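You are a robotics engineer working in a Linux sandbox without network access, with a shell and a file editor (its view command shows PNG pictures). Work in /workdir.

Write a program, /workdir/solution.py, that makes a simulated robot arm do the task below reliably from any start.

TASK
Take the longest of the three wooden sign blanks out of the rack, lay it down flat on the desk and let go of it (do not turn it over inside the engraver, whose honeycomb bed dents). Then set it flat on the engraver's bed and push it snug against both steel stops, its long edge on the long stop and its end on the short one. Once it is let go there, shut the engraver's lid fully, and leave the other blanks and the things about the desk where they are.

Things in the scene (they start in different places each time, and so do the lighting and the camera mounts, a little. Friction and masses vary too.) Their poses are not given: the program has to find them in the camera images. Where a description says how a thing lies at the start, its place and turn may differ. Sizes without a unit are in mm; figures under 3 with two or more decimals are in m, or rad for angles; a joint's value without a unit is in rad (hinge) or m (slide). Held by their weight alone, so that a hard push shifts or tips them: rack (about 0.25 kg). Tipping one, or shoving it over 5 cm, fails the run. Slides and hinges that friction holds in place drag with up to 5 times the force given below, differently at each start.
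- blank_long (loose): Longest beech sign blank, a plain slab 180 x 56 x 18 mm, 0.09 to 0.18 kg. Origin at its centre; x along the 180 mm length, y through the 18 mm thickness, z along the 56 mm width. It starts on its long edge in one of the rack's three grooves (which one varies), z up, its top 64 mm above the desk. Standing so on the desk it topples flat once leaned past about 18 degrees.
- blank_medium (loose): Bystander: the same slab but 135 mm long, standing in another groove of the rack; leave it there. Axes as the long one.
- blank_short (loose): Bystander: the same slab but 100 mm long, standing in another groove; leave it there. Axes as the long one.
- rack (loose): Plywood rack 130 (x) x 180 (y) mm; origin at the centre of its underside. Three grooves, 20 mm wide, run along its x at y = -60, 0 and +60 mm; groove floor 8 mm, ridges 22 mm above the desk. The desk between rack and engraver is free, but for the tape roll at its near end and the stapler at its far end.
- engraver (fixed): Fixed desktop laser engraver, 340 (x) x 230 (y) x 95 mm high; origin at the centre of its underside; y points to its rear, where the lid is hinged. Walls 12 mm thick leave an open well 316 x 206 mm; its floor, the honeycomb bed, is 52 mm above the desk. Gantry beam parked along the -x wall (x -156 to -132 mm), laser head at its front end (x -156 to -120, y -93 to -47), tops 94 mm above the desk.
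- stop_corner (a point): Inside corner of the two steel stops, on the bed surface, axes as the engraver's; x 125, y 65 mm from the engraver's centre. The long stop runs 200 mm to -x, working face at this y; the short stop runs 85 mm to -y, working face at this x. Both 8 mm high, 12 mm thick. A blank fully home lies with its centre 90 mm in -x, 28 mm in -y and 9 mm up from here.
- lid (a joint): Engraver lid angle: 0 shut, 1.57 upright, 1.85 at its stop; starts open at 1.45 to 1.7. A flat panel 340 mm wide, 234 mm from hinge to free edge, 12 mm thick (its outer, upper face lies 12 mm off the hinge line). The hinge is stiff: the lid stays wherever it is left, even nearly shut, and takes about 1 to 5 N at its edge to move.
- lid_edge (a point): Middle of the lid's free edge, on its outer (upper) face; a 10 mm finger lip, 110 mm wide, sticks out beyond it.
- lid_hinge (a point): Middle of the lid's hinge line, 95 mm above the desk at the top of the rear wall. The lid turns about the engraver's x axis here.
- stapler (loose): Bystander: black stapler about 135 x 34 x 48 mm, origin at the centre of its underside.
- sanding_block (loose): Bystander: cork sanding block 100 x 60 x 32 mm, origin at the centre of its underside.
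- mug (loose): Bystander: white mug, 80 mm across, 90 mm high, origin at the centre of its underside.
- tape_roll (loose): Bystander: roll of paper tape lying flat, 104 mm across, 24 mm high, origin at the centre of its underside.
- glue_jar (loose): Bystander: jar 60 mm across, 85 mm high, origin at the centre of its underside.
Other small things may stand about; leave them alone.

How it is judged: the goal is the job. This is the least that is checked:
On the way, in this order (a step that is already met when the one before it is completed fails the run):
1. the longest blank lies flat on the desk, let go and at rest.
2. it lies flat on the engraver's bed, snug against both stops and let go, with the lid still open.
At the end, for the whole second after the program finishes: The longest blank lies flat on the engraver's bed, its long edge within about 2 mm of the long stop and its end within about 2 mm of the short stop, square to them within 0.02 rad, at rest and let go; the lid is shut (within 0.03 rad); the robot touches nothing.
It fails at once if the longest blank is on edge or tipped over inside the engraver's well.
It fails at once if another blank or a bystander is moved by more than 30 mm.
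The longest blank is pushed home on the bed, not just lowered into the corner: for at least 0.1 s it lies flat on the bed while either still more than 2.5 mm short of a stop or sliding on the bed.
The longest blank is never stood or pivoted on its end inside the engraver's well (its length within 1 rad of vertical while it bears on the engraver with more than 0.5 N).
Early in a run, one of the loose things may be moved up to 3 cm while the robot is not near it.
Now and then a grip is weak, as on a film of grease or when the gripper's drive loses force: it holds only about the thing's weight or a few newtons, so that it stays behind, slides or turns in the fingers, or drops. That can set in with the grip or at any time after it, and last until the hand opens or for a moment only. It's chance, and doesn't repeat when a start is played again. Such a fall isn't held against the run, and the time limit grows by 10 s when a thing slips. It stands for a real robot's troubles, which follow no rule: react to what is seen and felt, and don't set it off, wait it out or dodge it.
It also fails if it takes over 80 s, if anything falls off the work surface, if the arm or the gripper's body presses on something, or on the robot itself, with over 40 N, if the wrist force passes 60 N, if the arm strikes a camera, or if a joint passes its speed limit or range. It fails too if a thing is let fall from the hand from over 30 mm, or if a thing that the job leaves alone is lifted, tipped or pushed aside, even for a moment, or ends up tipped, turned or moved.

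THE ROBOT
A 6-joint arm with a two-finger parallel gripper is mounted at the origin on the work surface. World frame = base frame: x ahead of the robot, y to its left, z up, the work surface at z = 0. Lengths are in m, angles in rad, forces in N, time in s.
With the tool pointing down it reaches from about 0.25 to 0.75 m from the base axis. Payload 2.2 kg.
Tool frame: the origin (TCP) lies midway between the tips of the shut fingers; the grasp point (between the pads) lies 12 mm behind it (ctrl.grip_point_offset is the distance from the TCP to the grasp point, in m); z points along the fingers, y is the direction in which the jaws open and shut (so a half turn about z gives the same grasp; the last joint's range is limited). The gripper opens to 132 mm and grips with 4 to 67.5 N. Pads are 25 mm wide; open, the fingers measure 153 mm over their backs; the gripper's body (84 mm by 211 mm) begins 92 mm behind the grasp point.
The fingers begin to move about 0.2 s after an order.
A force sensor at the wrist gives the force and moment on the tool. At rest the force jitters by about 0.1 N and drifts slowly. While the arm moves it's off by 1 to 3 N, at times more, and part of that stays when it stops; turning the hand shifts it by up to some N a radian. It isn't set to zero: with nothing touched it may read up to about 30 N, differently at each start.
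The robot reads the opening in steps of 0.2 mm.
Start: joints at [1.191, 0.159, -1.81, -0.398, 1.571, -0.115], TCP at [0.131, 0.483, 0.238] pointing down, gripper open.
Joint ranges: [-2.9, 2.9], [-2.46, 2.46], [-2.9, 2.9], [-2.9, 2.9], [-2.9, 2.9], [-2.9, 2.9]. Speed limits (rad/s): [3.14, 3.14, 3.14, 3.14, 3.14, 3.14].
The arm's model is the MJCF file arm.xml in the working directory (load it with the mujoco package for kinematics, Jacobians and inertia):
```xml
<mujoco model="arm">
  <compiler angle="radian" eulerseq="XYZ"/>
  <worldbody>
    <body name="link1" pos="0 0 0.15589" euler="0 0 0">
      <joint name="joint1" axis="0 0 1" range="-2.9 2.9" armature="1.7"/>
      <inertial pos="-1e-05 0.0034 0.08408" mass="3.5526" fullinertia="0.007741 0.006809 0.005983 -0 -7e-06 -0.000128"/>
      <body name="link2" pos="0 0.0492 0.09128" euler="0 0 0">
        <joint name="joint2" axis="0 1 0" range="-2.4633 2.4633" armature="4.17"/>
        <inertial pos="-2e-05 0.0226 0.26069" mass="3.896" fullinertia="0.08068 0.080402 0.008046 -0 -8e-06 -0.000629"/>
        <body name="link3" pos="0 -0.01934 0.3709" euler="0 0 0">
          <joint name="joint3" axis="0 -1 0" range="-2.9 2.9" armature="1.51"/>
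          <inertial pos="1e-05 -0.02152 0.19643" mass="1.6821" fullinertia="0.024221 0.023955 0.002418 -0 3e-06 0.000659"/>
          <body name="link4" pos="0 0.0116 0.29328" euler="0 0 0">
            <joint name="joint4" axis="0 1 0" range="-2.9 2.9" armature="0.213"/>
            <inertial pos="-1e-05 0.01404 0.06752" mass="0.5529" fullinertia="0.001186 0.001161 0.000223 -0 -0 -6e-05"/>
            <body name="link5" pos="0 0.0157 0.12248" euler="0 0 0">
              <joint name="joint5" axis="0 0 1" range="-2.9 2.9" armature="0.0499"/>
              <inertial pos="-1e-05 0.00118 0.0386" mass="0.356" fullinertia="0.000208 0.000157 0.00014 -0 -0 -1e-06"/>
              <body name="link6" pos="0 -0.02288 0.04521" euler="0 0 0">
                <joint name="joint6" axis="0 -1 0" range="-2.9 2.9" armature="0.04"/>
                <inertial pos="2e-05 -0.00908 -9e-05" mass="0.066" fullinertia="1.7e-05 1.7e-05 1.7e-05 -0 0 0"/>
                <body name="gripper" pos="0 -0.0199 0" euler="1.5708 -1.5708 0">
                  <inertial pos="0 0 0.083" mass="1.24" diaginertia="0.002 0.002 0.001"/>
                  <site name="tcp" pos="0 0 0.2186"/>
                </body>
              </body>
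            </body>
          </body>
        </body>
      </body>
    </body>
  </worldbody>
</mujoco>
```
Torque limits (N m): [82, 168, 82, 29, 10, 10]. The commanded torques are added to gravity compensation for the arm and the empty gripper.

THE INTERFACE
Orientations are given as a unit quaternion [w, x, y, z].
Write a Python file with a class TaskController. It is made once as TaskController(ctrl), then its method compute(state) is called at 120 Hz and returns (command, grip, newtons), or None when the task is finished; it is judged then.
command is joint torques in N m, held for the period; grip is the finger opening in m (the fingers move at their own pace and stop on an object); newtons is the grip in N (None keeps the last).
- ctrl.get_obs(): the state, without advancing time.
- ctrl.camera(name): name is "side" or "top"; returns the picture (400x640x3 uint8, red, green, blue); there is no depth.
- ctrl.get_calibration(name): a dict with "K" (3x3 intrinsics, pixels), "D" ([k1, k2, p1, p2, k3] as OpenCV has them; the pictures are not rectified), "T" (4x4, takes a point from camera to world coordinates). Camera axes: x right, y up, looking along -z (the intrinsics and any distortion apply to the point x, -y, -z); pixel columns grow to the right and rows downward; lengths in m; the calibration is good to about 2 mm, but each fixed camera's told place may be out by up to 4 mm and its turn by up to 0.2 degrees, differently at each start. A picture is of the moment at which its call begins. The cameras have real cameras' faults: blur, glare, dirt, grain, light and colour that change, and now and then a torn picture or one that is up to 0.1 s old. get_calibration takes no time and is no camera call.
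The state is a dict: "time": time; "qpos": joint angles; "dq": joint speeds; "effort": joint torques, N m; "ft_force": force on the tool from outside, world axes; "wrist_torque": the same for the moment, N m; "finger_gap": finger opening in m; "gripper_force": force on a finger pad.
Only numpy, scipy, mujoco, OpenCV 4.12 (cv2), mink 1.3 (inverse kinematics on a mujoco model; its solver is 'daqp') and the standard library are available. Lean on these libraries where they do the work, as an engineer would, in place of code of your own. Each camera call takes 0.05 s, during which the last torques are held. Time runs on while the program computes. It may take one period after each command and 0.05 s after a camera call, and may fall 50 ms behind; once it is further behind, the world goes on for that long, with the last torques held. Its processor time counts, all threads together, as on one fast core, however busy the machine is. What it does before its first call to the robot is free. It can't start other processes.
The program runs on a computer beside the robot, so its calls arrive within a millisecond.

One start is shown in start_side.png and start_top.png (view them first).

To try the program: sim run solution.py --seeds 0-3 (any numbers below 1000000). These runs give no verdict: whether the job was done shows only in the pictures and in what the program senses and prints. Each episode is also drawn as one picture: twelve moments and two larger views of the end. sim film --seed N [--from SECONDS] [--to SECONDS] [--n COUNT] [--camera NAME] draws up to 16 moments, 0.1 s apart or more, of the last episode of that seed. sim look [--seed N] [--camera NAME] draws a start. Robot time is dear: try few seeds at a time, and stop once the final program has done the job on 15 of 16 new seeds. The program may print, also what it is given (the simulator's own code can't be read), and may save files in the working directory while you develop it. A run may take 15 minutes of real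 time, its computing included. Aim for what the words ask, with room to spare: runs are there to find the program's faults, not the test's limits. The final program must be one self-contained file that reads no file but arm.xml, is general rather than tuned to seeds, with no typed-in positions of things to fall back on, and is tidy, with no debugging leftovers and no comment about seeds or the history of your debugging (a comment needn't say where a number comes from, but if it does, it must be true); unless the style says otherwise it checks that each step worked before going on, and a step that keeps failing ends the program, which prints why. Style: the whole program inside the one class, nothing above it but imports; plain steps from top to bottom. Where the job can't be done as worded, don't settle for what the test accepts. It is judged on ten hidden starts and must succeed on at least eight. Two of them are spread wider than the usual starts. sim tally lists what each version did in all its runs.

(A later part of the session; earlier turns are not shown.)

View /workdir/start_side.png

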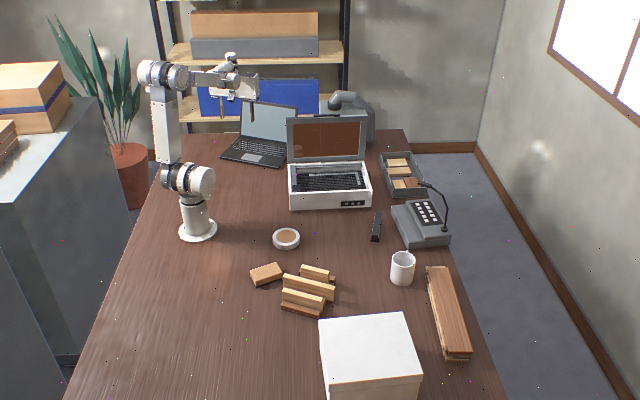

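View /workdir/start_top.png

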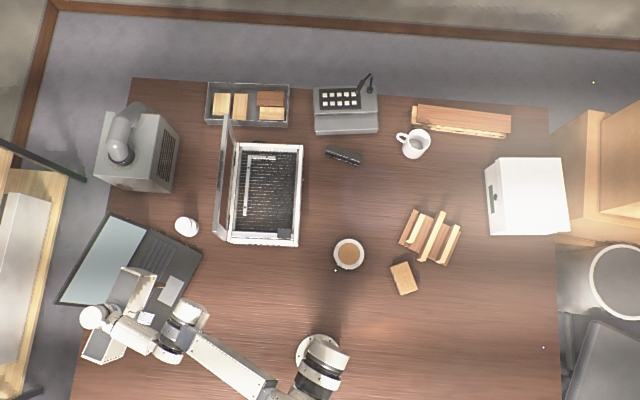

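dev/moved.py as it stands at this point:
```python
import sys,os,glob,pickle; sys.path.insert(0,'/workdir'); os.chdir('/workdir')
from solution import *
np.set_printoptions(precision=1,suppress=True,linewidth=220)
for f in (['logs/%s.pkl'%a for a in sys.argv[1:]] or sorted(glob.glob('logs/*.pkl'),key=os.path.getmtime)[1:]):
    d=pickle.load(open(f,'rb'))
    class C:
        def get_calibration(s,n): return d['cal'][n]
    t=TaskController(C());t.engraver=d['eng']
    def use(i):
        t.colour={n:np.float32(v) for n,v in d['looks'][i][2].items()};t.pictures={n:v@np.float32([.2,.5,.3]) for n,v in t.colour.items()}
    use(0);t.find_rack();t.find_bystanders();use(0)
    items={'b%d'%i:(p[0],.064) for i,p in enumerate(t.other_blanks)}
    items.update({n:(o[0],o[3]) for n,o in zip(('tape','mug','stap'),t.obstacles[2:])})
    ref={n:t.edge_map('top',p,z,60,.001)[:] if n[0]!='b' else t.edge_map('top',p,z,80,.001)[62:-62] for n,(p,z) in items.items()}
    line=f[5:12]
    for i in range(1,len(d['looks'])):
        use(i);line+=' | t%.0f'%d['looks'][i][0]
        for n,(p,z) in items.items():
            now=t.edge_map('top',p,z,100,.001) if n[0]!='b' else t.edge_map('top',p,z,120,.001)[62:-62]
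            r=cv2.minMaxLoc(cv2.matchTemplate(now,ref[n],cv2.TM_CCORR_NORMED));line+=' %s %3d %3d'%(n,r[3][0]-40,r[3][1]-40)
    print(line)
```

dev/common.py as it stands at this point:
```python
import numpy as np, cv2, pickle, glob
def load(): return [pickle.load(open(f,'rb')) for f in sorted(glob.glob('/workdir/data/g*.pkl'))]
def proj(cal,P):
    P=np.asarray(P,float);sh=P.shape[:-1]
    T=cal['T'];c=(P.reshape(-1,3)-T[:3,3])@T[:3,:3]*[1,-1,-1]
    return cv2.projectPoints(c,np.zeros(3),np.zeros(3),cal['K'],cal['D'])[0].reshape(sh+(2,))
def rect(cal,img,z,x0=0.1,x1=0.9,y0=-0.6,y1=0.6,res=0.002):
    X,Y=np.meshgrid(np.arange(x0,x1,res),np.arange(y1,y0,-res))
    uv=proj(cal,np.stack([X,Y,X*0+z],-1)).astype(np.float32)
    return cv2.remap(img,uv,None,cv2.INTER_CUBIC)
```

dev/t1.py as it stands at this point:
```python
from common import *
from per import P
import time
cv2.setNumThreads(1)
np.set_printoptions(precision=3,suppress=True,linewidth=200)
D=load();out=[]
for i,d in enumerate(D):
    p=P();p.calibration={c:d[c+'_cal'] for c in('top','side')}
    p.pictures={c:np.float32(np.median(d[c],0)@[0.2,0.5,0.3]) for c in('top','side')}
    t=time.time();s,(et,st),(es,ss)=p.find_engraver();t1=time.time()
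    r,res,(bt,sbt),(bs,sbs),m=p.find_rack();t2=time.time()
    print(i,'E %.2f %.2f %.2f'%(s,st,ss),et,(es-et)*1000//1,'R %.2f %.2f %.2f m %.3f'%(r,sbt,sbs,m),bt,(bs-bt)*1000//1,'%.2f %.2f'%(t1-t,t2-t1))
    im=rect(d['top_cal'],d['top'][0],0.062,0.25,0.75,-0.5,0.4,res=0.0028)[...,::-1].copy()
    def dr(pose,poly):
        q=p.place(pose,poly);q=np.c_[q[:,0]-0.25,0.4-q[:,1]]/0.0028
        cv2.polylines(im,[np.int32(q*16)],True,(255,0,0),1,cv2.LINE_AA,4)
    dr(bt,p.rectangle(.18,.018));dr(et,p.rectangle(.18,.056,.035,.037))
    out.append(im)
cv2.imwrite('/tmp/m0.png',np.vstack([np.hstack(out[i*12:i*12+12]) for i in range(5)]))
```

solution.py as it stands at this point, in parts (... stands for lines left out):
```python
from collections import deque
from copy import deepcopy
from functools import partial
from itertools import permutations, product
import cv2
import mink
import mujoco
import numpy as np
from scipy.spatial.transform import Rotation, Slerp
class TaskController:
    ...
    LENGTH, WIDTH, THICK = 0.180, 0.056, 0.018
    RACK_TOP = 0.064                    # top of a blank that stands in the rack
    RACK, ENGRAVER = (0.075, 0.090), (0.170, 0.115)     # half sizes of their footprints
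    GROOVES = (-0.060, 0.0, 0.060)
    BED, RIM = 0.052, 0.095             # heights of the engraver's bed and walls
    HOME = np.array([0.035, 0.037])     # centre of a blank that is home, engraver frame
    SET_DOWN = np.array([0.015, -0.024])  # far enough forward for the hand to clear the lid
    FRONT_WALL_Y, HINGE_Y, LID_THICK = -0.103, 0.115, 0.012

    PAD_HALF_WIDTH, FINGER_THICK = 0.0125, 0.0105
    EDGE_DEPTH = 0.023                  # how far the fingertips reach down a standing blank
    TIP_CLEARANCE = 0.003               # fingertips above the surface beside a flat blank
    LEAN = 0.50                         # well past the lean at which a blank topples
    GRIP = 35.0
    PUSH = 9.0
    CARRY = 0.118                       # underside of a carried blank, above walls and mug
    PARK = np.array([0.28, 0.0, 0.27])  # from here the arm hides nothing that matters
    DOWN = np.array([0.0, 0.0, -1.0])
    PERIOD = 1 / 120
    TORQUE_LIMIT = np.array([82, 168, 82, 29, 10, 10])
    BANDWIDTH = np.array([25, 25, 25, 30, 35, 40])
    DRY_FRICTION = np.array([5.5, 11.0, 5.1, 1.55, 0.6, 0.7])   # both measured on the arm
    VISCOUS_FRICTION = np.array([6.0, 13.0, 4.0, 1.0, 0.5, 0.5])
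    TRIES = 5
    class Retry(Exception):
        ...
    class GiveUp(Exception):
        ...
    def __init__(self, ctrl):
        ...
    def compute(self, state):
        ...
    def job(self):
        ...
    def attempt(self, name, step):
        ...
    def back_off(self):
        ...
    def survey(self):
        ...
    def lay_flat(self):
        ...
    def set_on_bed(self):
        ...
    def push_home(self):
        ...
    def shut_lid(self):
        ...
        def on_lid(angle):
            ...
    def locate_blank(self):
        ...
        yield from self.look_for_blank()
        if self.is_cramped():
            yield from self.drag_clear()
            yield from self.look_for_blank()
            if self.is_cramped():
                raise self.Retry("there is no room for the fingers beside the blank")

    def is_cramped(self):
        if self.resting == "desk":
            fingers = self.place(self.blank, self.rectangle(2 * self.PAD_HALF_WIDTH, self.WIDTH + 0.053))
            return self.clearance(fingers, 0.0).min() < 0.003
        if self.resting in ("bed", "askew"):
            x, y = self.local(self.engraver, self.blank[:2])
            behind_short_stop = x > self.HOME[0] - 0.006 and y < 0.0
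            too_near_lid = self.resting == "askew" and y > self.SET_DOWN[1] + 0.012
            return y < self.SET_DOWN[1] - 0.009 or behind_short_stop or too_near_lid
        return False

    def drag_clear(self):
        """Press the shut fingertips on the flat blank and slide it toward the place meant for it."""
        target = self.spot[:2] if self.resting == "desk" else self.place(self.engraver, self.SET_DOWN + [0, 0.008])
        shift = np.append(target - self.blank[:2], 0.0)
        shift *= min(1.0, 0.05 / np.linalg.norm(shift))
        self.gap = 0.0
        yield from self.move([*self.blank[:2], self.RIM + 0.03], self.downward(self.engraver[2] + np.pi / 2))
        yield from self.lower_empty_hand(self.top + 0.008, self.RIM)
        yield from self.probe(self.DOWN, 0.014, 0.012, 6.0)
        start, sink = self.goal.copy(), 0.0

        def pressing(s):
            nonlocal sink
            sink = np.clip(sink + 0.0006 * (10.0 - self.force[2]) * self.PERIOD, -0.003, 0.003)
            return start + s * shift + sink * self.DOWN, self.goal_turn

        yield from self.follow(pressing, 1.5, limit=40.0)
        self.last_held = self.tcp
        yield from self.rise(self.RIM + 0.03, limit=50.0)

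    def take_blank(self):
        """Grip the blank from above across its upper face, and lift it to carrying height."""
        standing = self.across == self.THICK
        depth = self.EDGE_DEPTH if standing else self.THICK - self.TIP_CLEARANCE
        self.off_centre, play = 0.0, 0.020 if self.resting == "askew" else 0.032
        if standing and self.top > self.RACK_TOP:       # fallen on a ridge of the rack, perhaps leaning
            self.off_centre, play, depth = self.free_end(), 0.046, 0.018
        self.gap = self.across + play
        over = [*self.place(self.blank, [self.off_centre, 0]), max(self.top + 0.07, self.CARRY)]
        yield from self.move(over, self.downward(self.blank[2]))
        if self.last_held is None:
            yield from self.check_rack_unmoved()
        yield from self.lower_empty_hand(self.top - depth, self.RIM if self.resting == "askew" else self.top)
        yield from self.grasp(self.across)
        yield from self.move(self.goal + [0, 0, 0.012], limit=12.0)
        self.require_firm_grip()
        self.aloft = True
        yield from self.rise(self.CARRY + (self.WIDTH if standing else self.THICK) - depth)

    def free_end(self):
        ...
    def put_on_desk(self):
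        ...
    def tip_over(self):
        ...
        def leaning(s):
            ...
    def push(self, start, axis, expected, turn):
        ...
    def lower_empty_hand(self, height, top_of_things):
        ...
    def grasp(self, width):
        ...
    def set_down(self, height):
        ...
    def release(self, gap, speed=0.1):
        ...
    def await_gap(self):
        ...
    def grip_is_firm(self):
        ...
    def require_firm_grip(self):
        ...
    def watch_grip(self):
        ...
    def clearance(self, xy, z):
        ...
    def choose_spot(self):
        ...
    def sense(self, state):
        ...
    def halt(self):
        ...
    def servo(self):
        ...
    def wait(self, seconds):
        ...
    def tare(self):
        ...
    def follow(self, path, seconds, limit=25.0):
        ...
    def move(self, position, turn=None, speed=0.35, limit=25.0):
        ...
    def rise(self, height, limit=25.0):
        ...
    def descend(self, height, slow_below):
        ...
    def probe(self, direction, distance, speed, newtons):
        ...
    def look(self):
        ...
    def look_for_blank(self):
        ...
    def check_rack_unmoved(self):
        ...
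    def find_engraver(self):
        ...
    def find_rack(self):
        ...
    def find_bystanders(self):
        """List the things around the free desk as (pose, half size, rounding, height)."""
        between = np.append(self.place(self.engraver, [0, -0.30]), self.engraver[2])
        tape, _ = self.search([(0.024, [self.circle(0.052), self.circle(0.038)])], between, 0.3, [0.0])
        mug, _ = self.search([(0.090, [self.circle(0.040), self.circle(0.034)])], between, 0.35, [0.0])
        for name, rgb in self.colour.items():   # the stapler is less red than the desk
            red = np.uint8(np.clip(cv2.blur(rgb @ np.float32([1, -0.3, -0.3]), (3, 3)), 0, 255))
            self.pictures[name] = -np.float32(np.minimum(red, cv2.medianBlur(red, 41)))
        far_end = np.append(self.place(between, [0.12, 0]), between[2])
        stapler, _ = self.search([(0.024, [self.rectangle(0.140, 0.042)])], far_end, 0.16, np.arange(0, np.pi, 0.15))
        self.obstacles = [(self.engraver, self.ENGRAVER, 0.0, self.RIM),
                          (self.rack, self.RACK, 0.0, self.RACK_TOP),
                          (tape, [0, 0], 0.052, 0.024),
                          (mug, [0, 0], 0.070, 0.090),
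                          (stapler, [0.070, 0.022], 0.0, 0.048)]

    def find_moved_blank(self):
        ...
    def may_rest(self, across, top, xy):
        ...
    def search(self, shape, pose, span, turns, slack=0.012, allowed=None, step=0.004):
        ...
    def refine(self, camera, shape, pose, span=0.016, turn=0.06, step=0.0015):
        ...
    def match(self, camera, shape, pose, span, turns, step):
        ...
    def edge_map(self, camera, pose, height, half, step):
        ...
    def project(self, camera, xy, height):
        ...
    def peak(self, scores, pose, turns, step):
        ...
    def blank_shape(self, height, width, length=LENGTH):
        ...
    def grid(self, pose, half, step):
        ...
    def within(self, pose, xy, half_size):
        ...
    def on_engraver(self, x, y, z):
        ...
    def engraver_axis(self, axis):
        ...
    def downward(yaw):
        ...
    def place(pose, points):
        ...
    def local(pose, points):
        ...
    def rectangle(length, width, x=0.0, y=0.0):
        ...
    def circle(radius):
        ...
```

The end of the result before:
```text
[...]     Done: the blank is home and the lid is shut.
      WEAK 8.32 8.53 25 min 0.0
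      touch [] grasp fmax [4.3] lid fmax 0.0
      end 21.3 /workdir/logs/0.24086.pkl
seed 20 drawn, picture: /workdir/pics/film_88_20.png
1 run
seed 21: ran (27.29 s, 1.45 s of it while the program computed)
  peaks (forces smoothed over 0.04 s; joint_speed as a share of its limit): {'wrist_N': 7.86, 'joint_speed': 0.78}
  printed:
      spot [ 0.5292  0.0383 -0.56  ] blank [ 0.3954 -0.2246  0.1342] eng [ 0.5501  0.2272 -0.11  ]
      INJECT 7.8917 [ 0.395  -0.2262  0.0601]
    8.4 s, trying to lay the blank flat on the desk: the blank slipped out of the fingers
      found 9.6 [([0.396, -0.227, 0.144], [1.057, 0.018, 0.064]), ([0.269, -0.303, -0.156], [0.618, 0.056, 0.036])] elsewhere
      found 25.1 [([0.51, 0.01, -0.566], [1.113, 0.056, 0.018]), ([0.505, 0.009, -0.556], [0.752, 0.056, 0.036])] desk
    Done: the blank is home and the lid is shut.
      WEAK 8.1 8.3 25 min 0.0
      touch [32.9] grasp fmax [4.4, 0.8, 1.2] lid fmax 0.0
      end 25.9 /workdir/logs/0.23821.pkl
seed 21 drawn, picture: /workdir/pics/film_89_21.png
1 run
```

```bash
cd /workdir; cat > dev/perch.py <<'E'

_Dbg = TaskController
class TaskController(_Dbg):
    done=False
    def shut_lid(self):
        yield
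    def push_home(self):
        yield
    def set_on_bed(self):
        yield
    def require_firm_grip(self):
        pass
    def grasp(self,w):
        yield from super().grasp(w)
        if not self.done:
            self.done=True
            n=min(self.other_blanks,key=lambda o:np.linalg.norm(o[0][:2]-self.blank[:2]))[0]
            j=self.goal_turn.apply([0,1,0]); j=j*np.sign(j[:2]@(n[:2]-self.blank[:2]))
            yield from self.move(self.goal+[0,0,0.026])
            yield from self.move(self.goal+j*0.020-[0,0,0.002],Rotation.from_rotvec(np.cross([0,0,1],j)*0.40)*self.goal_turn,speed=.03)
            yield from self.release(0.024)
            yield from self.move(self.goal+[0,0,0.05]+j*0.02,speed=.06)
            raise self.Retry('staged')
E
cat solution.py dev/wrap.py dev/perch.py > dev/perch_run.py; sim run dev/perch_run.py --seeds 19-20; python3 dev/moved.py | cut -c1-200
```

```text
seed 19: ran (35.84 s, 2.5 s of it while the program computed)
  peaks (forces smoothed over 0.04 s; joint_speed as a share of its limit): {'wrist_N': 5.64, 'joint_speed': 0.77}
  printed:
      spot [ 0.5152  0.0543 -0.12  ] blank [ 0.3975 -0.3542  0.0402] eng [ 0.528   0.2442 -0.12  ]
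    9.9 s, trying to lay the blank flat on the desk: staged
      found 11.7 [([0.4, -0.321, 0.034], [0.762, 0.056, 0.018]), ([0.397, -0.311, 0.034], [0.743, 0.056, 0.053])] desk
    15.7 s, trying to lay the blank flat on the desk: the fingers came down on something
      found 17.9 [([0.401, -0.319, 0.034], [0.779, 0.056, 0.018]), ([0.397, -0.311, 0.034], [0.742, 0.056, 0.053])] desk
    21.9 s, trying to lay the blank flat on the desk: the fingers came down on something
      found 24.2 [([0.401, -0.319, 0.034], [0.785, 0.056, 0.018]), ([0.397, -0.311, 0.034], [0.729, 0.056, 0.053])] desk
    28.2 s, trying to lay the blank flat on the desk: the fingers came down on something
      found 30.4 [([0.401, -0.319, 0.034], [0.791, 0.056, 0.018]), ([0.397, -0.311, 0.034], [0.697, 0.056, 0.053])] desk
    34.4 s, trying to lay the blank flat on the desk: the fingers came down on something
    Stopping: could not lay the blank flat on the desk in 5 tries
      touch [] grasp fmax [4.1] lid fmax 0.0
      end 34.4 /workdir/logs/0.24096.pkl
seed 20: ran (38.31 s, 2.52 s of it while the program computed)
  peaks (forces smoothed over 0.04 s; joint_speed as a share of its limit): {'wrist_N': 6.88, 'joint_speed': 0.73}
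  printed:
      spot [0.569  0.0219 0.    ] blank [ 0.4648 -0.2852 -0.1218] eng [0.519  0.2118 0.    ]
    9.8 s, trying to lay the blank flat on the desk: staged
      found 11.5 [([0.466, -0.245, -0.116], [0.818, 0.056, 0.053]), ([0.47, -0.253, -0.116], [0.767, 0.056, 0.018])] elsewhere
    17.0 s, trying to lay the blank flat on the desk: the fingers closed to 40 mm
      found 18.8 [([0.471, -0.245, -0.106], [0.926, 0.056, 0.018]), ([0.468, -0.24, -0.116], [0.889, 0.056, 0.036])] desk
    23.2 s, trying to lay the blank flat on the desk: the fingers came down on something
      found 25.6 [([0.471, -0.241, -0.116], [0.941, 0.056, 0.018]), ([0.469, -0.238, -0.116], [0.902, 0.056, 0.036])] desk
    30.0 s, trying to lay the blank flat on the desk: the fingers came down on something
      found 32.4 [([0.472, -0.24, -0.116], [0.929, 0.056, 0.018]), ([0.47, -0.236, -0.116], [0.894, 0.056, 0.036])] desk
    36.9 s, trying to lay the blank flat on the desk: the fingers came down on something
    Stopping: could not lay the blank flat on the desk in 5 tries
      touch [] grasp fmax [4.4, 1.6] lid fmax 0.0
      end 36.9 /workdir/logs/0.24086.pkl
seed 19 drawn, picture: /workdir/pics/film_91_19.png
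seed 20 drawn, picture: /workdir/pics/film_91_20.png
2 run
0.21022 | t2 b0   0   0 b1   0   0 tape   0   0 mug   0   0 stap   0   0 | t4 b0 -12   0 b1   0   0 tape   0   0 mug   0   0 stap   0   0 | t17 b0   0   0 b1   0   0 tape   0   0 mug   0   0 stap   0 
0.23252 | t2 b0   0   0 b1   0   0 tape   0   0 mug   0   0 stap   0   0 | t4 b0   0   0 b1   0   0 tape   0   0 mug   0   0 stap   0   0 | t18 b0   0   0 b1   0   0 tape   0   0 mug   0   0 stap   0 
0.21925 | t2 b0   0   0 b1   0   0 tape   0   0 mug   0   0 stap   0   0 | t4 b0  14  32 b1   0   0 tape   0   0 mug   0   0 stap   0   0 | t17 b0   0   0 b1   0   0 tape   0   0 mug   0   0 stap  -1 
0.20958 | t2 b0   0   0 b1   0   0 tape   0   0 mug   0   0 stap   0   0 | t4 b0   0   0 b1   0   0 tape   0   0 mug   0   0 stap   0   0 | t17 b0   0   0 b1   0   0 tape   0   0 mug   0   0 stap   0 
0.23989 | t2 b0   0   0 b1   0   0 tape   1   0 mug   0   0 stap   0   0 | t4 b0   0   0 b1   0   0 tape   0   0 mug   0   0 stap   0   0 | t18 b0   0   0 b1   0   0 tape   1   0 mug   0   0 stap   0 
0.24788 | t2 b0   0   0 b1   0   0 tape   0   0 mug   0   0 stap   0   0 | t4 b0   0   0 b1 -38   0 tape   0   0 mug   0   0 stap   0   0 | t17 b0   0   0 b1   0   0 tape   0   0 mug   0   0 stap   0 
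0.20598 | t2 b0   0   0 b1   0   0 tape   0   0 mug   0   0 stap   0   0 | t4 b0  -1   0 b1   1   0 tape   0   0 mug   0   0 stap   0   0 | t17 b0   0   0 b1   0   0 tape   0   0 mug   0   0 stap   0 
0.21852 | t2 b0   0   0 b1   0   0 tape   0   0 mug   0   0 stap   0   0 | t4 b0   1  30 b1   0   0 tape   0   0 mug   0   0 stap   0   0 | t18 b0   0   0 b1   0   0 tape   0   0 mug   0   0 stap   0 
0.21811 | t2 b0   0   0 b1   0   0 tape   0   0 mug   0   0 stap   0   0 | t4 b0   0   0 b1   2 -22 tape   0   0 mug   0   0 stap   0   0 | t17 b0   0   0 b1   0   0 tape   0   0 mug   0   0 stap   0 
0.24417 | t2 b0   0   0 b1   0   0 tape   0   0 mug   0   0 stap   0   0 | t4 b0   0   0 b1   0   0 tape   0   0 mug   0   0 stap   0   0 | t17 b0   0   0 b1   0   0 tape   0   0 mug   0   0 stap   0 
0.22593 | t2 b0   0   0 b1   0   0 tape   1   0 mug   0   0 stap   0   0 | t4 b0   0   0 b1   0   0 tape   0   0 mug   0   0 stap   0   0 | t17 b0   0   0 b1   0   0 tape   1   0 mug   0   0 stap   0 
0.21399 | t2 b0  -1   0 b1   0   0 tape   0   0 mug   0   0 stap   1   1 | t4 b0  -1   0 b1   5   0 tape   1   0 mug   1   1 stap  -3   0 | t18 b0  -1   0 b1   0   0 tape   0   0 mug   0   0 stap   4 
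0.23972 | t2 b0   0   0 b1   0   0 tape   1   0 mug   0   0 stap   0   0 | t4 b0   0   0 b1   0   0 tape   0   0 mug   0   0 stap   0   0 | t9 b0   0   0 b1   0   0 tape   0   0 mug   0   0 stap   0  
0.21504 | t2 b0   0   0 b1   0   0 tape   0   0 mug   0   0 stap   0   0 | t4 b0   0   0 b1   0   0 tape   0   0 mug   0   0 stap   0   0 | t11 b0   0   0 b1   0   0 tape   0   0 mug   0   0 stap   0 
0.24848 | t2 b0   0   0 b1   0   0 tape   0   0 mug   0   0 stap   0   0 | t4 b0   0   0 b1   0  -1 tape   0   0 mug   0   0 stap   0   0 | t19 b0   0   0 b1   0   0 tape   0   0 mug   0   0 stap   0 
0.24056 | t2 b0   0   0 b1   1   0 tape   0   0 mug   0   0 stap   3  -1 | t4 b0   0   0 b1   0   0 tape   0   0 mug   0   0 stap   0   0 | t11 b0   0   0 b1   0   0 tape   0   0 mug   0   0 stap   0 
0.22088 | t2 b0   0   0 b1   0   0 tape   1   0 mug   0   0 stap   1   0 | t4 b0   0   0 b1   0   0 tape   0   0 mug   0   0 stap   1   0 | t19 b0   0   0 b1   0   0 tape   1   0 mug   0   0 stap   0 
0.22899 | t2 b0   0   0 b1   0   0 tape   0   0 mug   0   0 stap   0   0 | t4 b0   0   0 b1  -1   0 tape   0   0 mug   0   0 stap   0   0 | t19 b0  -1   1 b1   0   1 tape   0   0 mug   0   0 stap   0 
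0.23821 | t2 b0   0   0 b1   0   0 tape   0   0 mug   0   0 stap   1   0 | t4 b0   0   0 b1   1 -27 tape   0   0 mug   0   0 stap   0   0 | t10 b0   0   0 b1   0   0 tape   0   0 mug   0   0 stap   0 
0.24096 | t2 b0   0   0 b1   0   0 tape   0   0 mug   0   0 stap   0   0 | t4 b0   0   0 b1 -17  -4 tape   0   0 mug   0   0 stap   0   0 | t12 b0   0   0 b1   0   0 tape   0   0 mug   0   0 stap   0 
0.24086 | t2 b0   0   0 b1   0   0 tape   0   0 mug   0   0 stap   0   0 | t4 b0   0   0 b1 -17   0 tape   0   0 mug   0   0 stap   0   0 | t12 b0   0   0 b1   0   0 tape   0   0 mug   0   0 stap   0
```

```bash
cd /workdir; python3 - <<'E'
import sys,pickle;sys.path.insert(0,'dev')
from common import *
o=[]
for n,x,y in (('0.24096',.25,-.5),('0.24086',.32,-.44)):
  d=pickle.load(open('logs/%s.pkl'%n,'rb'))
  for i in (3,-1):
    l=d['looks'][i]
    o.append(np.vstack([rect(d['cal'][c],l[2][c],0.04,x,x+.2999,y,y+.2999,0.0007)[...,::-1] for c in('top','side')]))
cv2.imwrite('/tmp/a.png',np.hstack(o))
E
```

View /tmp/a.png

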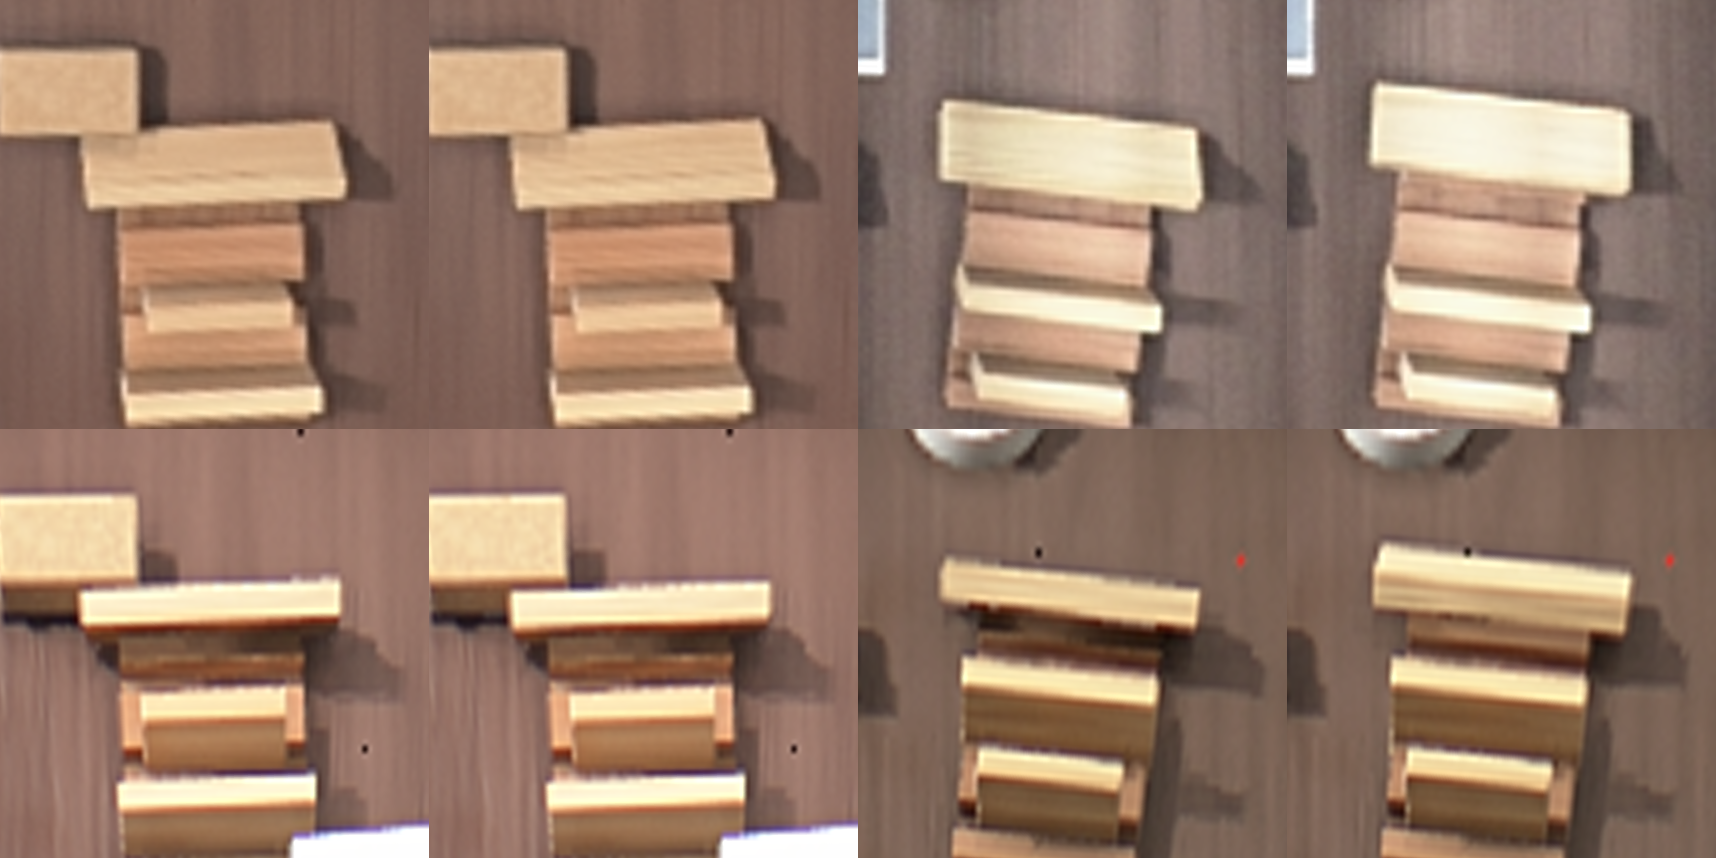

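```bash
cd /workdir; python3 - <<'E'
s=open('solution.py').read()
def rep(a,b):
    global s
    assert s.count(a)==1,a
    s=s.replace(a,b)
def cut(a,b,new):
    global s
    i=s.index(a); j=s.index(b,i); s=s[:i]+new+s[j:]
cut('    def is_cramped','    def take_blank','''    def is_cramped(self):
        if self.resting in ("bed", "askew"):
            x, y = self.local(self.engraver, self.blank[:2])
            too_near_wall = y < self.SET_DOWN[1] - 0.009
            too_near_lid = self.resting == "askew" and y > self.SET_DOWN[1] + 0.014
            off_short_stop = x > self.HOME[0] - 0.006 and y < 0.0
            return too_near_wall or too_near_lid or off_short_stop
        lies_low = self.across == self.WIDTH and self.top < self.RACK_TOP
        return lies_low and self.clearance(self.place(self.blank, self.FINGERS), 0.0).min() < 0.003

    def drag_clear(self):
        """Press the shut fingertips on the lying blank and slide it to where it has more room."""
        if self.resting in ("bed", "askew"):
            shift = self.place(self.engraver, self.SET_DOWN + [0, 0.008]) - self.blank[:2]
            lowest = self.BED + self.THICK - 0.003
        else:
            outline = self.place(self.blank, np.vstack([self.FINGERS, self.rectangle(self.LENGTH, self.WIDTH)]))
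            shift = max(self.circle(0.05), key=lambda s: np.minimum(self.clearance(outline + s, 0.0), 0.025).sum())
            lowest = self.THICK - 0.003
        self.gap = 0.0
        yield from self.move([*self.blank[:2], self.RIM + 0.03], self.downward(self.engraver[2] + np.pi / 2))
        yield from self.await_gap()
        yield from self.descend(lowest + 0.007, self.RIM + 0.005) or (yield from self.probe(self.DOWN, 0.007, 0.012, 6.0))
        start, height = self.goal[:2].copy(), self.goal[2]

        def pressing(s):
            nonlocal height
            height = max(height - 0.0012 * (10.0 - self.force[2]) * self.PERIOD, lowest)
            return np.append(start + s * shift, height), self.goal_turn

        yield from self.follow(pressing, 2.0, limit=40.0)
        self.last_held = self.tcp
        yield from self.rise(self.RIM + 0.03, limit=50.0)

''')
rep('''        yield from self.descend(lowest + 0.007, self.RIM + 0.005) or (yield from self.probe(self.DOWN, 0.007, 0.012, 6.0))
''','''        if not (yield from self.descend(lowest + 0.007, self.RIM + 0.005)):
            yield from self.probe(self.DOWN, 0.007, 0.012, 6.0)
''')
rep("    EDGE_DEPTH =","    FINGERS = np.array(list(product((-0.0125, 0.0125), (-0.055, 0.055))))   # open, astride a flat blank\n    EDGE_DEPTH =")
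rep('''        for name, rgb in self.colour.items():   # the stapler''','''        block, _ = self.search([(0.032, [self.rectangle(0.100, 0.060)])], self.rack, 0.36, np.arange(0, np.pi, 0.15),
                               allowed=lambda xy: ~self.within(self.rack, xy, self.RACK))
        for name, rgb in self.colour.items():   # the stapler''')
rep('''                          (stapler, [0.070, 0.022], 0.0, 0.048)]''','''                          (stapler, [0.070, 0.022], 0.0, 0.048),
                          (block, [0.050, 0.030], 0.0, 0.032)]''')
open('solution.py','w').write(s)
E
cat > dev/t4.py <<'E'
import sys,os,time;sys.path.insert(0,'/workdir');sys.path.insert(0,'/workdir/dev');os.chdir('/workdir')
from common import *
from solution import *
np.set_printoptions(precision=3,suppress=True,linewidth=200)
out=[];rooms=[]
for i,d in enumerate(load()):
    class C:
        def get_calibration(s,n): return d[n+'_cal']
    t=TaskController(C())
    t.colour={c:np.float32(np.median(d[c],0)) for c in('top','side')};t.pictures={n:v@np.float32([.2,.5,.3]) for n,v in t.colour.items()}
    t.find_engraver();t.find_rack();t.find_bystanders()
    try: sp=t.choose_spot()
    except t.Retry as e: print(i,e);sp=np.zeros(3)
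    im=rect(t.calibration['top'],d['top'][0],0.03,0.2,0.85,-0.52,0.15,res=0.0031)[...,::-1].copy()
    def dr(pose,poly,c):
        q=t.place(pose,poly);q=np.c_[q[:,0]-0.2,0.15-q[:,1]]/0.0031
        cv2.polylines(im,[np.int32(q*16)],True,c,1,cv2.LINE_AA,4)
    for p,h,r,z in t.obstacles: dr(p,t.circle(r) if r else t.rectangle(2*h[0],2*h[1]),(0,255,0))
    dr(sp,t.rectangle(.18,.074,0,-.028),(255,128,0));out.append(im)
    rooms.append(t.clearance(t.place(sp,[(x,y) for x in np.linspace(-.09,.09,19) for y in (.009,-.028,-.065)]),0).min())
print(np.array(rooms))
cv2.imwrite('/tmp/m0.png',np.vstack([np.hstack(out[i*10:i*10+10]) for i in range(6)]))
E
python3 dev/t4.py
```

View /tmp/m0.png

```text
[0.035 0.033 0.035 0.042 0.034 0.037 0.037 0.037 0.042 0.035 0.054 0.038 0.035 0.042 0.043 0.034 0.017 0.066 0.034 0.036 0.028 0.035 0.035 0.031 0.038 0.023 0.028 0.024 0.037 0.027 0.041 0.036 0.024
 0.032 0.031 0.04  0.029 0.033 0.046 0.016 0.036 0.034 0.02  0.032 0.043 0.044 0.029 0.032 0.041 0.039 0.04  0.034 0.035 0.044 0.037 0.041 0.022 0.041 0.036 0.032]
```

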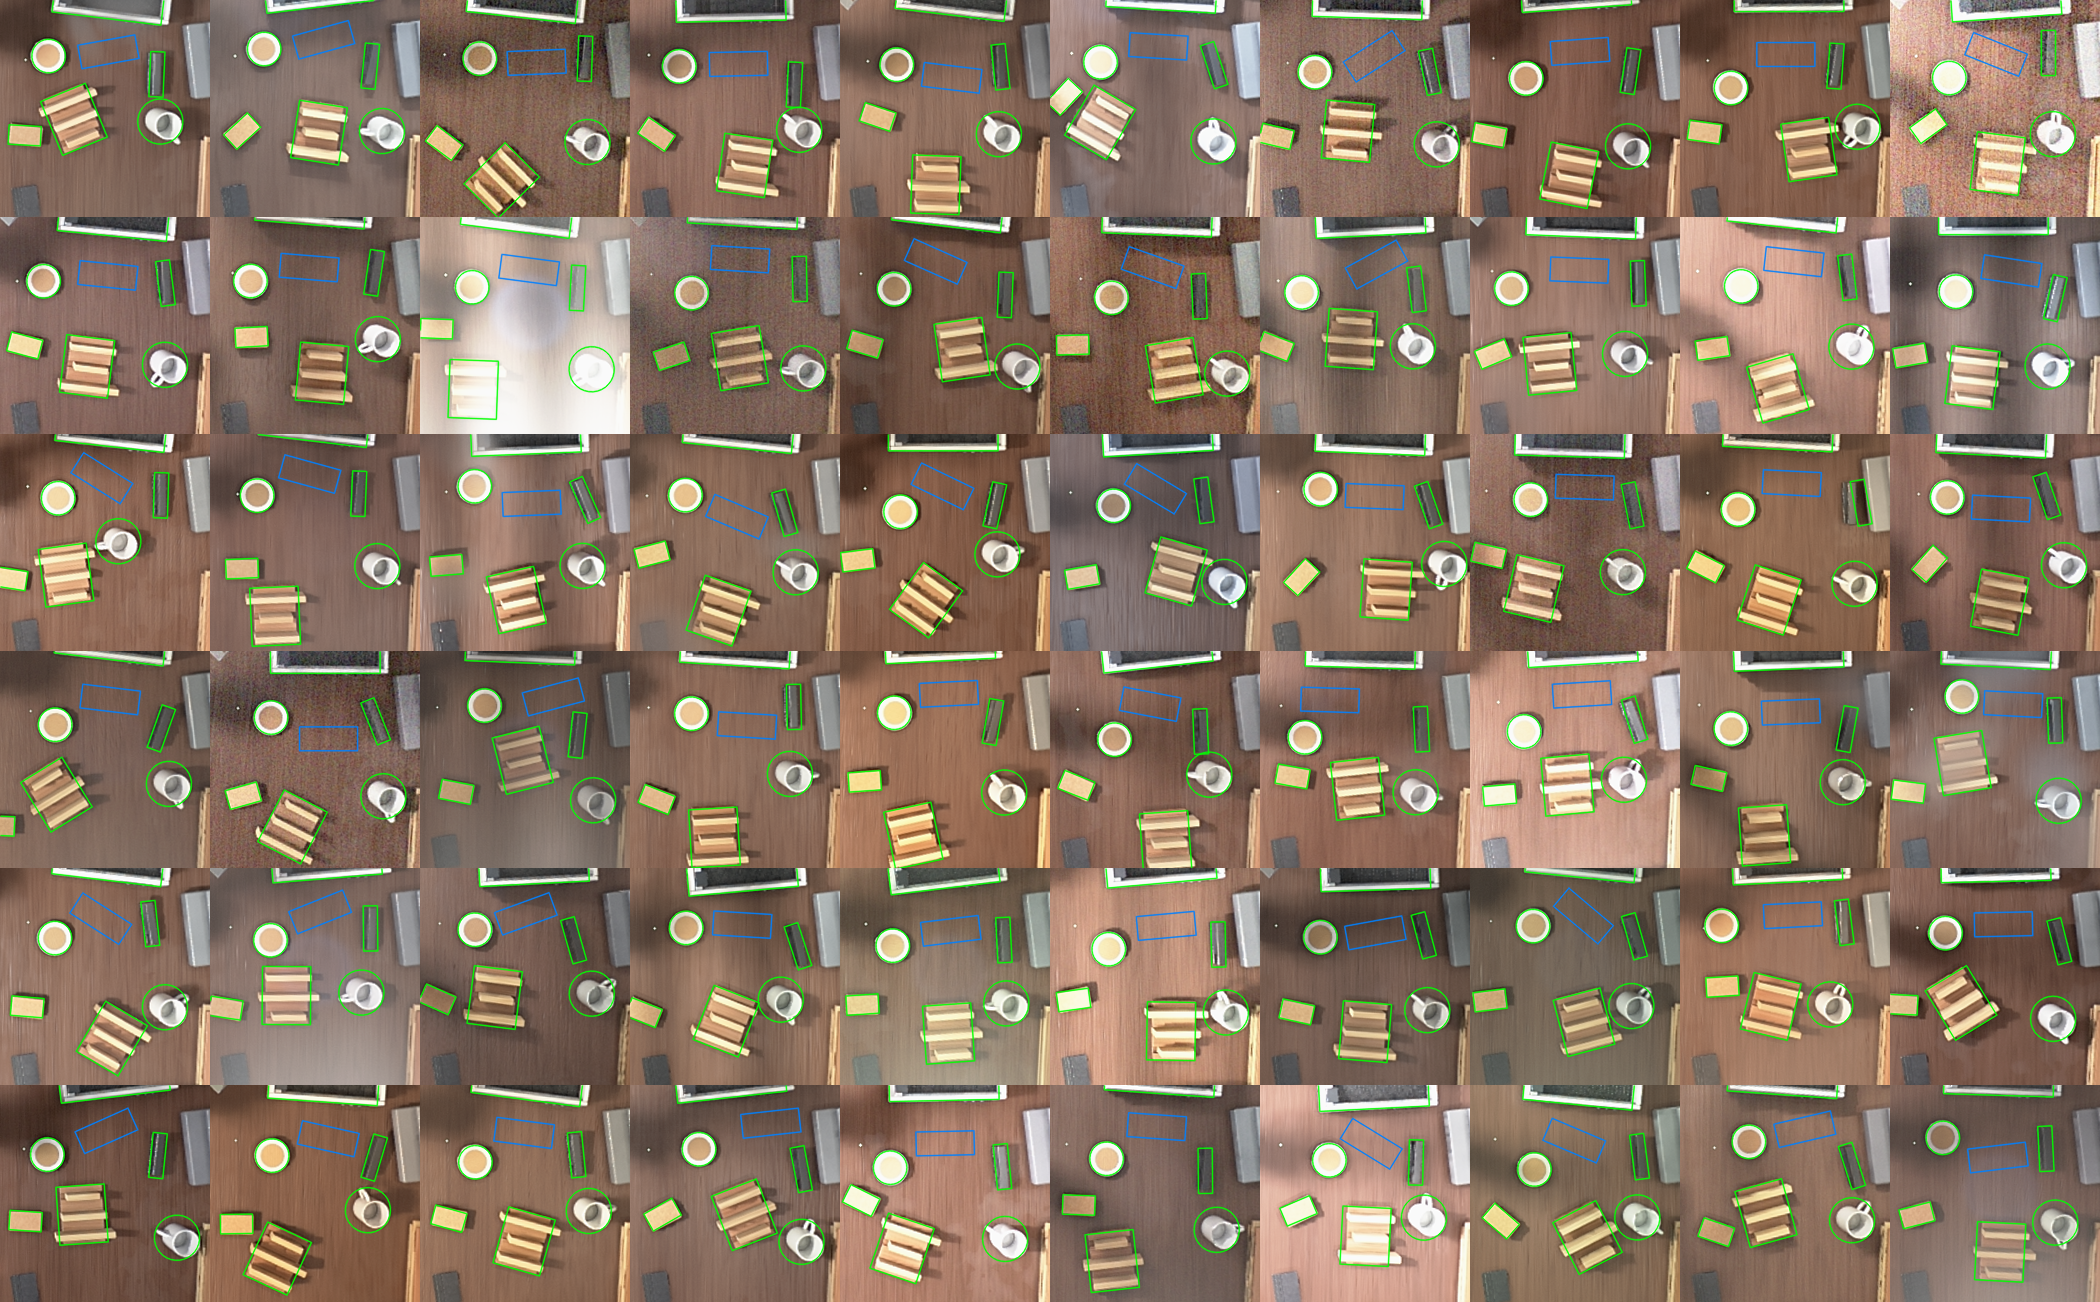

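```bash
cd /workdir; cat solution.py dev/wrap.py dev/perch.py > dev/perch_run.py; sim run dev/perch_run.py --seeds 20 | cut -c1-220
sed -e 's/j\*0.020-\[0,0,0.002\]/j*0.034-[0,0,0.004]/; s/\*0.40)/*0.42)/; s/+j\*0.02,speed/+j*0.022,speed/; s/release(0.024)/release(0.030)/' dev/perch.py > dev/perch2.py; cat solution.py dev/wrap.py dev/perch2.py > dev/perch_run2.py; sim run dev/perch_run2.py --seeds 13 | cut -c1-220
cat > dev/snug.py <<'E'

_Dbg = TaskController
class TaskController(_Dbg):
    def touch(self,start,axis):
        d=self.engraver_axis(axis)
        yield from self.rise(0.084)
        yield from self.move(self.on_engraver(*start,0.084),Rotation.from_rotvec(self.engraver_axis(0)*0.12*(start[1]>0.02))*self.downward(self.engraver[2]+np.pi/2))
        yield from self.lower_empty_hand(0.055,0.095)
        yield from self.tare()
        first=None
        g=self.probe(d,0.03,0.008,8.0)
        for _ in g:
            if first is None and -self.force@d>1.0: first=self.local(self.engraver,self.tcp[:2])[axis]
            yield
        r=self.local(self.engraver,self.tcp[:2])[axis]
        yield from self.move(self.goal-d*0.006,limit=45)
        return np.array([first,r])*1000
    def shut_lid(self):
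        e=yield from self.touch([-0.078,0.037],0)
        a=yield from self.touch([-0.035,-0.016],1)
        b=yield from self.touch([0.10,-0.016],1)
        s=yield from self.touch([0.103,-0.019],0)
        l=yield from self.touch([-0.076,0.040],1)
        print('\n  first touch / 8 N: end+180',e+180,'short stop',s,'| edge+56',a+56,b+56,'long stop',l)
E
cat solution.py dev/wrap.py dev/snug.py > dev/snug_run.py; sim run dev/snug_run.py --seeds 22-23 | cut -c1-220
```

```text
seed 20: ran (32.33 s, 1.53 s of it while the program computed)
  peaks (forces smoothed over 0.04 s; joint_speed as a share of its limit): {'wrist_N': 3.88, 'joint_speed': 0.71}
  printed:
      spot [0.569  0.0219 0.    ] blank [ 0.4648 -0.2852 -0.1218] eng [0.519  0.2118 0.    ]
    9.8 s, trying to lay the blank flat on the desk: staged
      found 11.5 [([0.471, -0.234, -0.126], [1.044, 0.018, 0.056]), ([0.475, -0.347, -0.126], [0.667, 0.018, 0.078])] elsewhere
    16.7 s: the grip is weak, gripping again
    18.1 s: the grip is weak, gripping again
      found 30.1 [([0.567, -0.022, -0.006], [1.164, 0.056, 0.018]), ([0.563, -0.021, 0.004], [0.816, 0.056, 0.036])] desk
    Done: the blank is home and the lid is shut.
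      touch [32.6] grasp fmax [4.4, 1.3, 0.7, 0.4, 0.5] lid fmax 0.0
      end 30.9 /workdir/logs/0.24086.pkl
seed 20 drawn, picture: /workdir/pics/film_92_20.png
1 run
seed 13: ran (41.72 s, 2.63 s of it while the program computed)
  peaks (forces smoothed over 0.04 s; joint_speed as a share of its limit): {'wrist_N': 12.85, 'joint_speed': 0.71}
  printed:
      spot [ 0.5415  0.0484 -0.06  ] blank [ 0.5393 -0.2847  0.1602] eng [ 0.5528  0.2381 -0.06  ]
    10.5 s, trying to lay the blank flat on the desk: staged
      found 12.1 [([0.528, -0.231, 0.164], [0.731, 0.018, 0.078]), ([0.532, -0.24, 0.164], [0.699, 0.056, 0.036])] elsewhere
    17.8 s, trying to lay the blank flat on the desk: the fingers closed to 24 mm
      found 19.6 [([0.529, -0.233, 0.124], [0.785, 0.018, 0.078]), ([0.532, -0.239, 0.134], [0.68, 0.056, 0.036])] elsewhere
    25.3 s, trying to lay the blank flat on the desk: the fingers closed to 24 mm
      found 27.1 [([0.53, -0.234, 0.099], [0.794, 0.018, 0.078]), ([0.538, -0.238, 0.129], [0.643, 0.056, 0.036])] elsewhere
    32.8 s, trying to lay the blank flat on the desk: the fingers closed to 23 mm
      found 34.6 [([0.529, -0.234, 0.089], [0.799, 0.018, 0.078]), ([0.539, -0.238, 0.129], [0.607, 0.056, 0.036])] elsewhere
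    40.2 s, trying to lay the blank flat on the desk: the fingers closed to 23 mm
    Stopping: could not lay the blank flat on the desk in 5 tries
      touch [] grasp fmax [1.6, 3.5, 3.5, 3.1, 3.6] lid fmax 0.0
      end 40.2 /workdir/logs/0.24056.pkl
seed 13 drawn, picture: /workdir/pics/film_93_13.png
1 run
seed 22: ran (64.78 s, 1.78 s of it while the program computed)
  peaks (forces smoothed over 0.04 s; joint_speed as a share of its limit): {'wrist_N': 11.03, 'joint_speed': 0.71}
  printed:
      spot [ 0.5436 -0.0355  0.04  ] blank [ 0.4874 -0.3039  0.2192] eng [0.524  0.2039 0.04  ]
      found 18.2 [([0.544, -0.074, 0.034], [1.144, 0.056, 0.018]), ([0.54, -0.072, 0.034], [0.849, 0.056, 0.036])] desk
    23.3 s: the grip is weak, gripping again
      found 30.4 [([0.542, 0.179, 0.034], [1.052, 0.056, 0.07]), ([0.538, 0.177, 0.044], [0.871, 0.056, 0.084])] bed
      push 1 1.2  push 0 1.5  push 1 1.1
      first touch / 8 N: end+180 [115.8883 115.9263] short stop [116.1456 116.2135] | edge+56 [53.6577 53.6748] [53.6418 53.6835] long stop [53.9759 54.2404]
    Done: the blank is home and the lid is shut.
      touch [32.9, 54.9] grasp fmax [0.6, 0.5, 1.9, 0.3] lid fmax 0.0
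      end 63.1 /workdir/logs/0.21300.pkl
seed 23: ran (66.81 s, 1.74 s of it while the program computed)
  peaks (forces smoothed over 0.04 s; joint_speed as a share of its limit): {'wrist_N': 9.12, 'joint_speed': 0.78}
  printed:
      spot [ 0.5321  0.0324 -0.55  ] blank [ 0.5055 -0.3429 -0.3278] eng [ 0.5411  0.2224 -0.1   ]
    14.1 s: the grip is weak, gripping again
      found 20.2 [([0.511, -0.004, -0.551], [1.15, 0.056, 0.018]), ([0.507, -0.004, -0.556], [0.731, 0.056, 0.036])] desk
      found 30.8 [([0.551, 0.193, -0.101], [1.119, 0.056, 0.07]), ([0.548, 0.191, -0.101], [0.847, 0.056, 0.084])] bed
      push 1 5.0  push 0 1.8  push 1 5.0
      first touch / 8 N: end+180 [116.2585 116.3169] short stop [116.5498 116.6438] | edge+56 [57.5331 57.5566] [57.4754 57.5007] long stop [57.8428 58.0984]
    Done: the blank is home and the lid is shut.
      touch [32.1, 55.0] grasp fmax [4.0, 0.8, 0.6, 1.6] lid fmax 0.0
      end 65.1 /workdir/logs/0.22835.pkl
seed 22 drawn, picture: /workdir/pics/film_95_22.png
seed 23 drawn, picture: /workdir/pics/film_95_23.png
2 run
```

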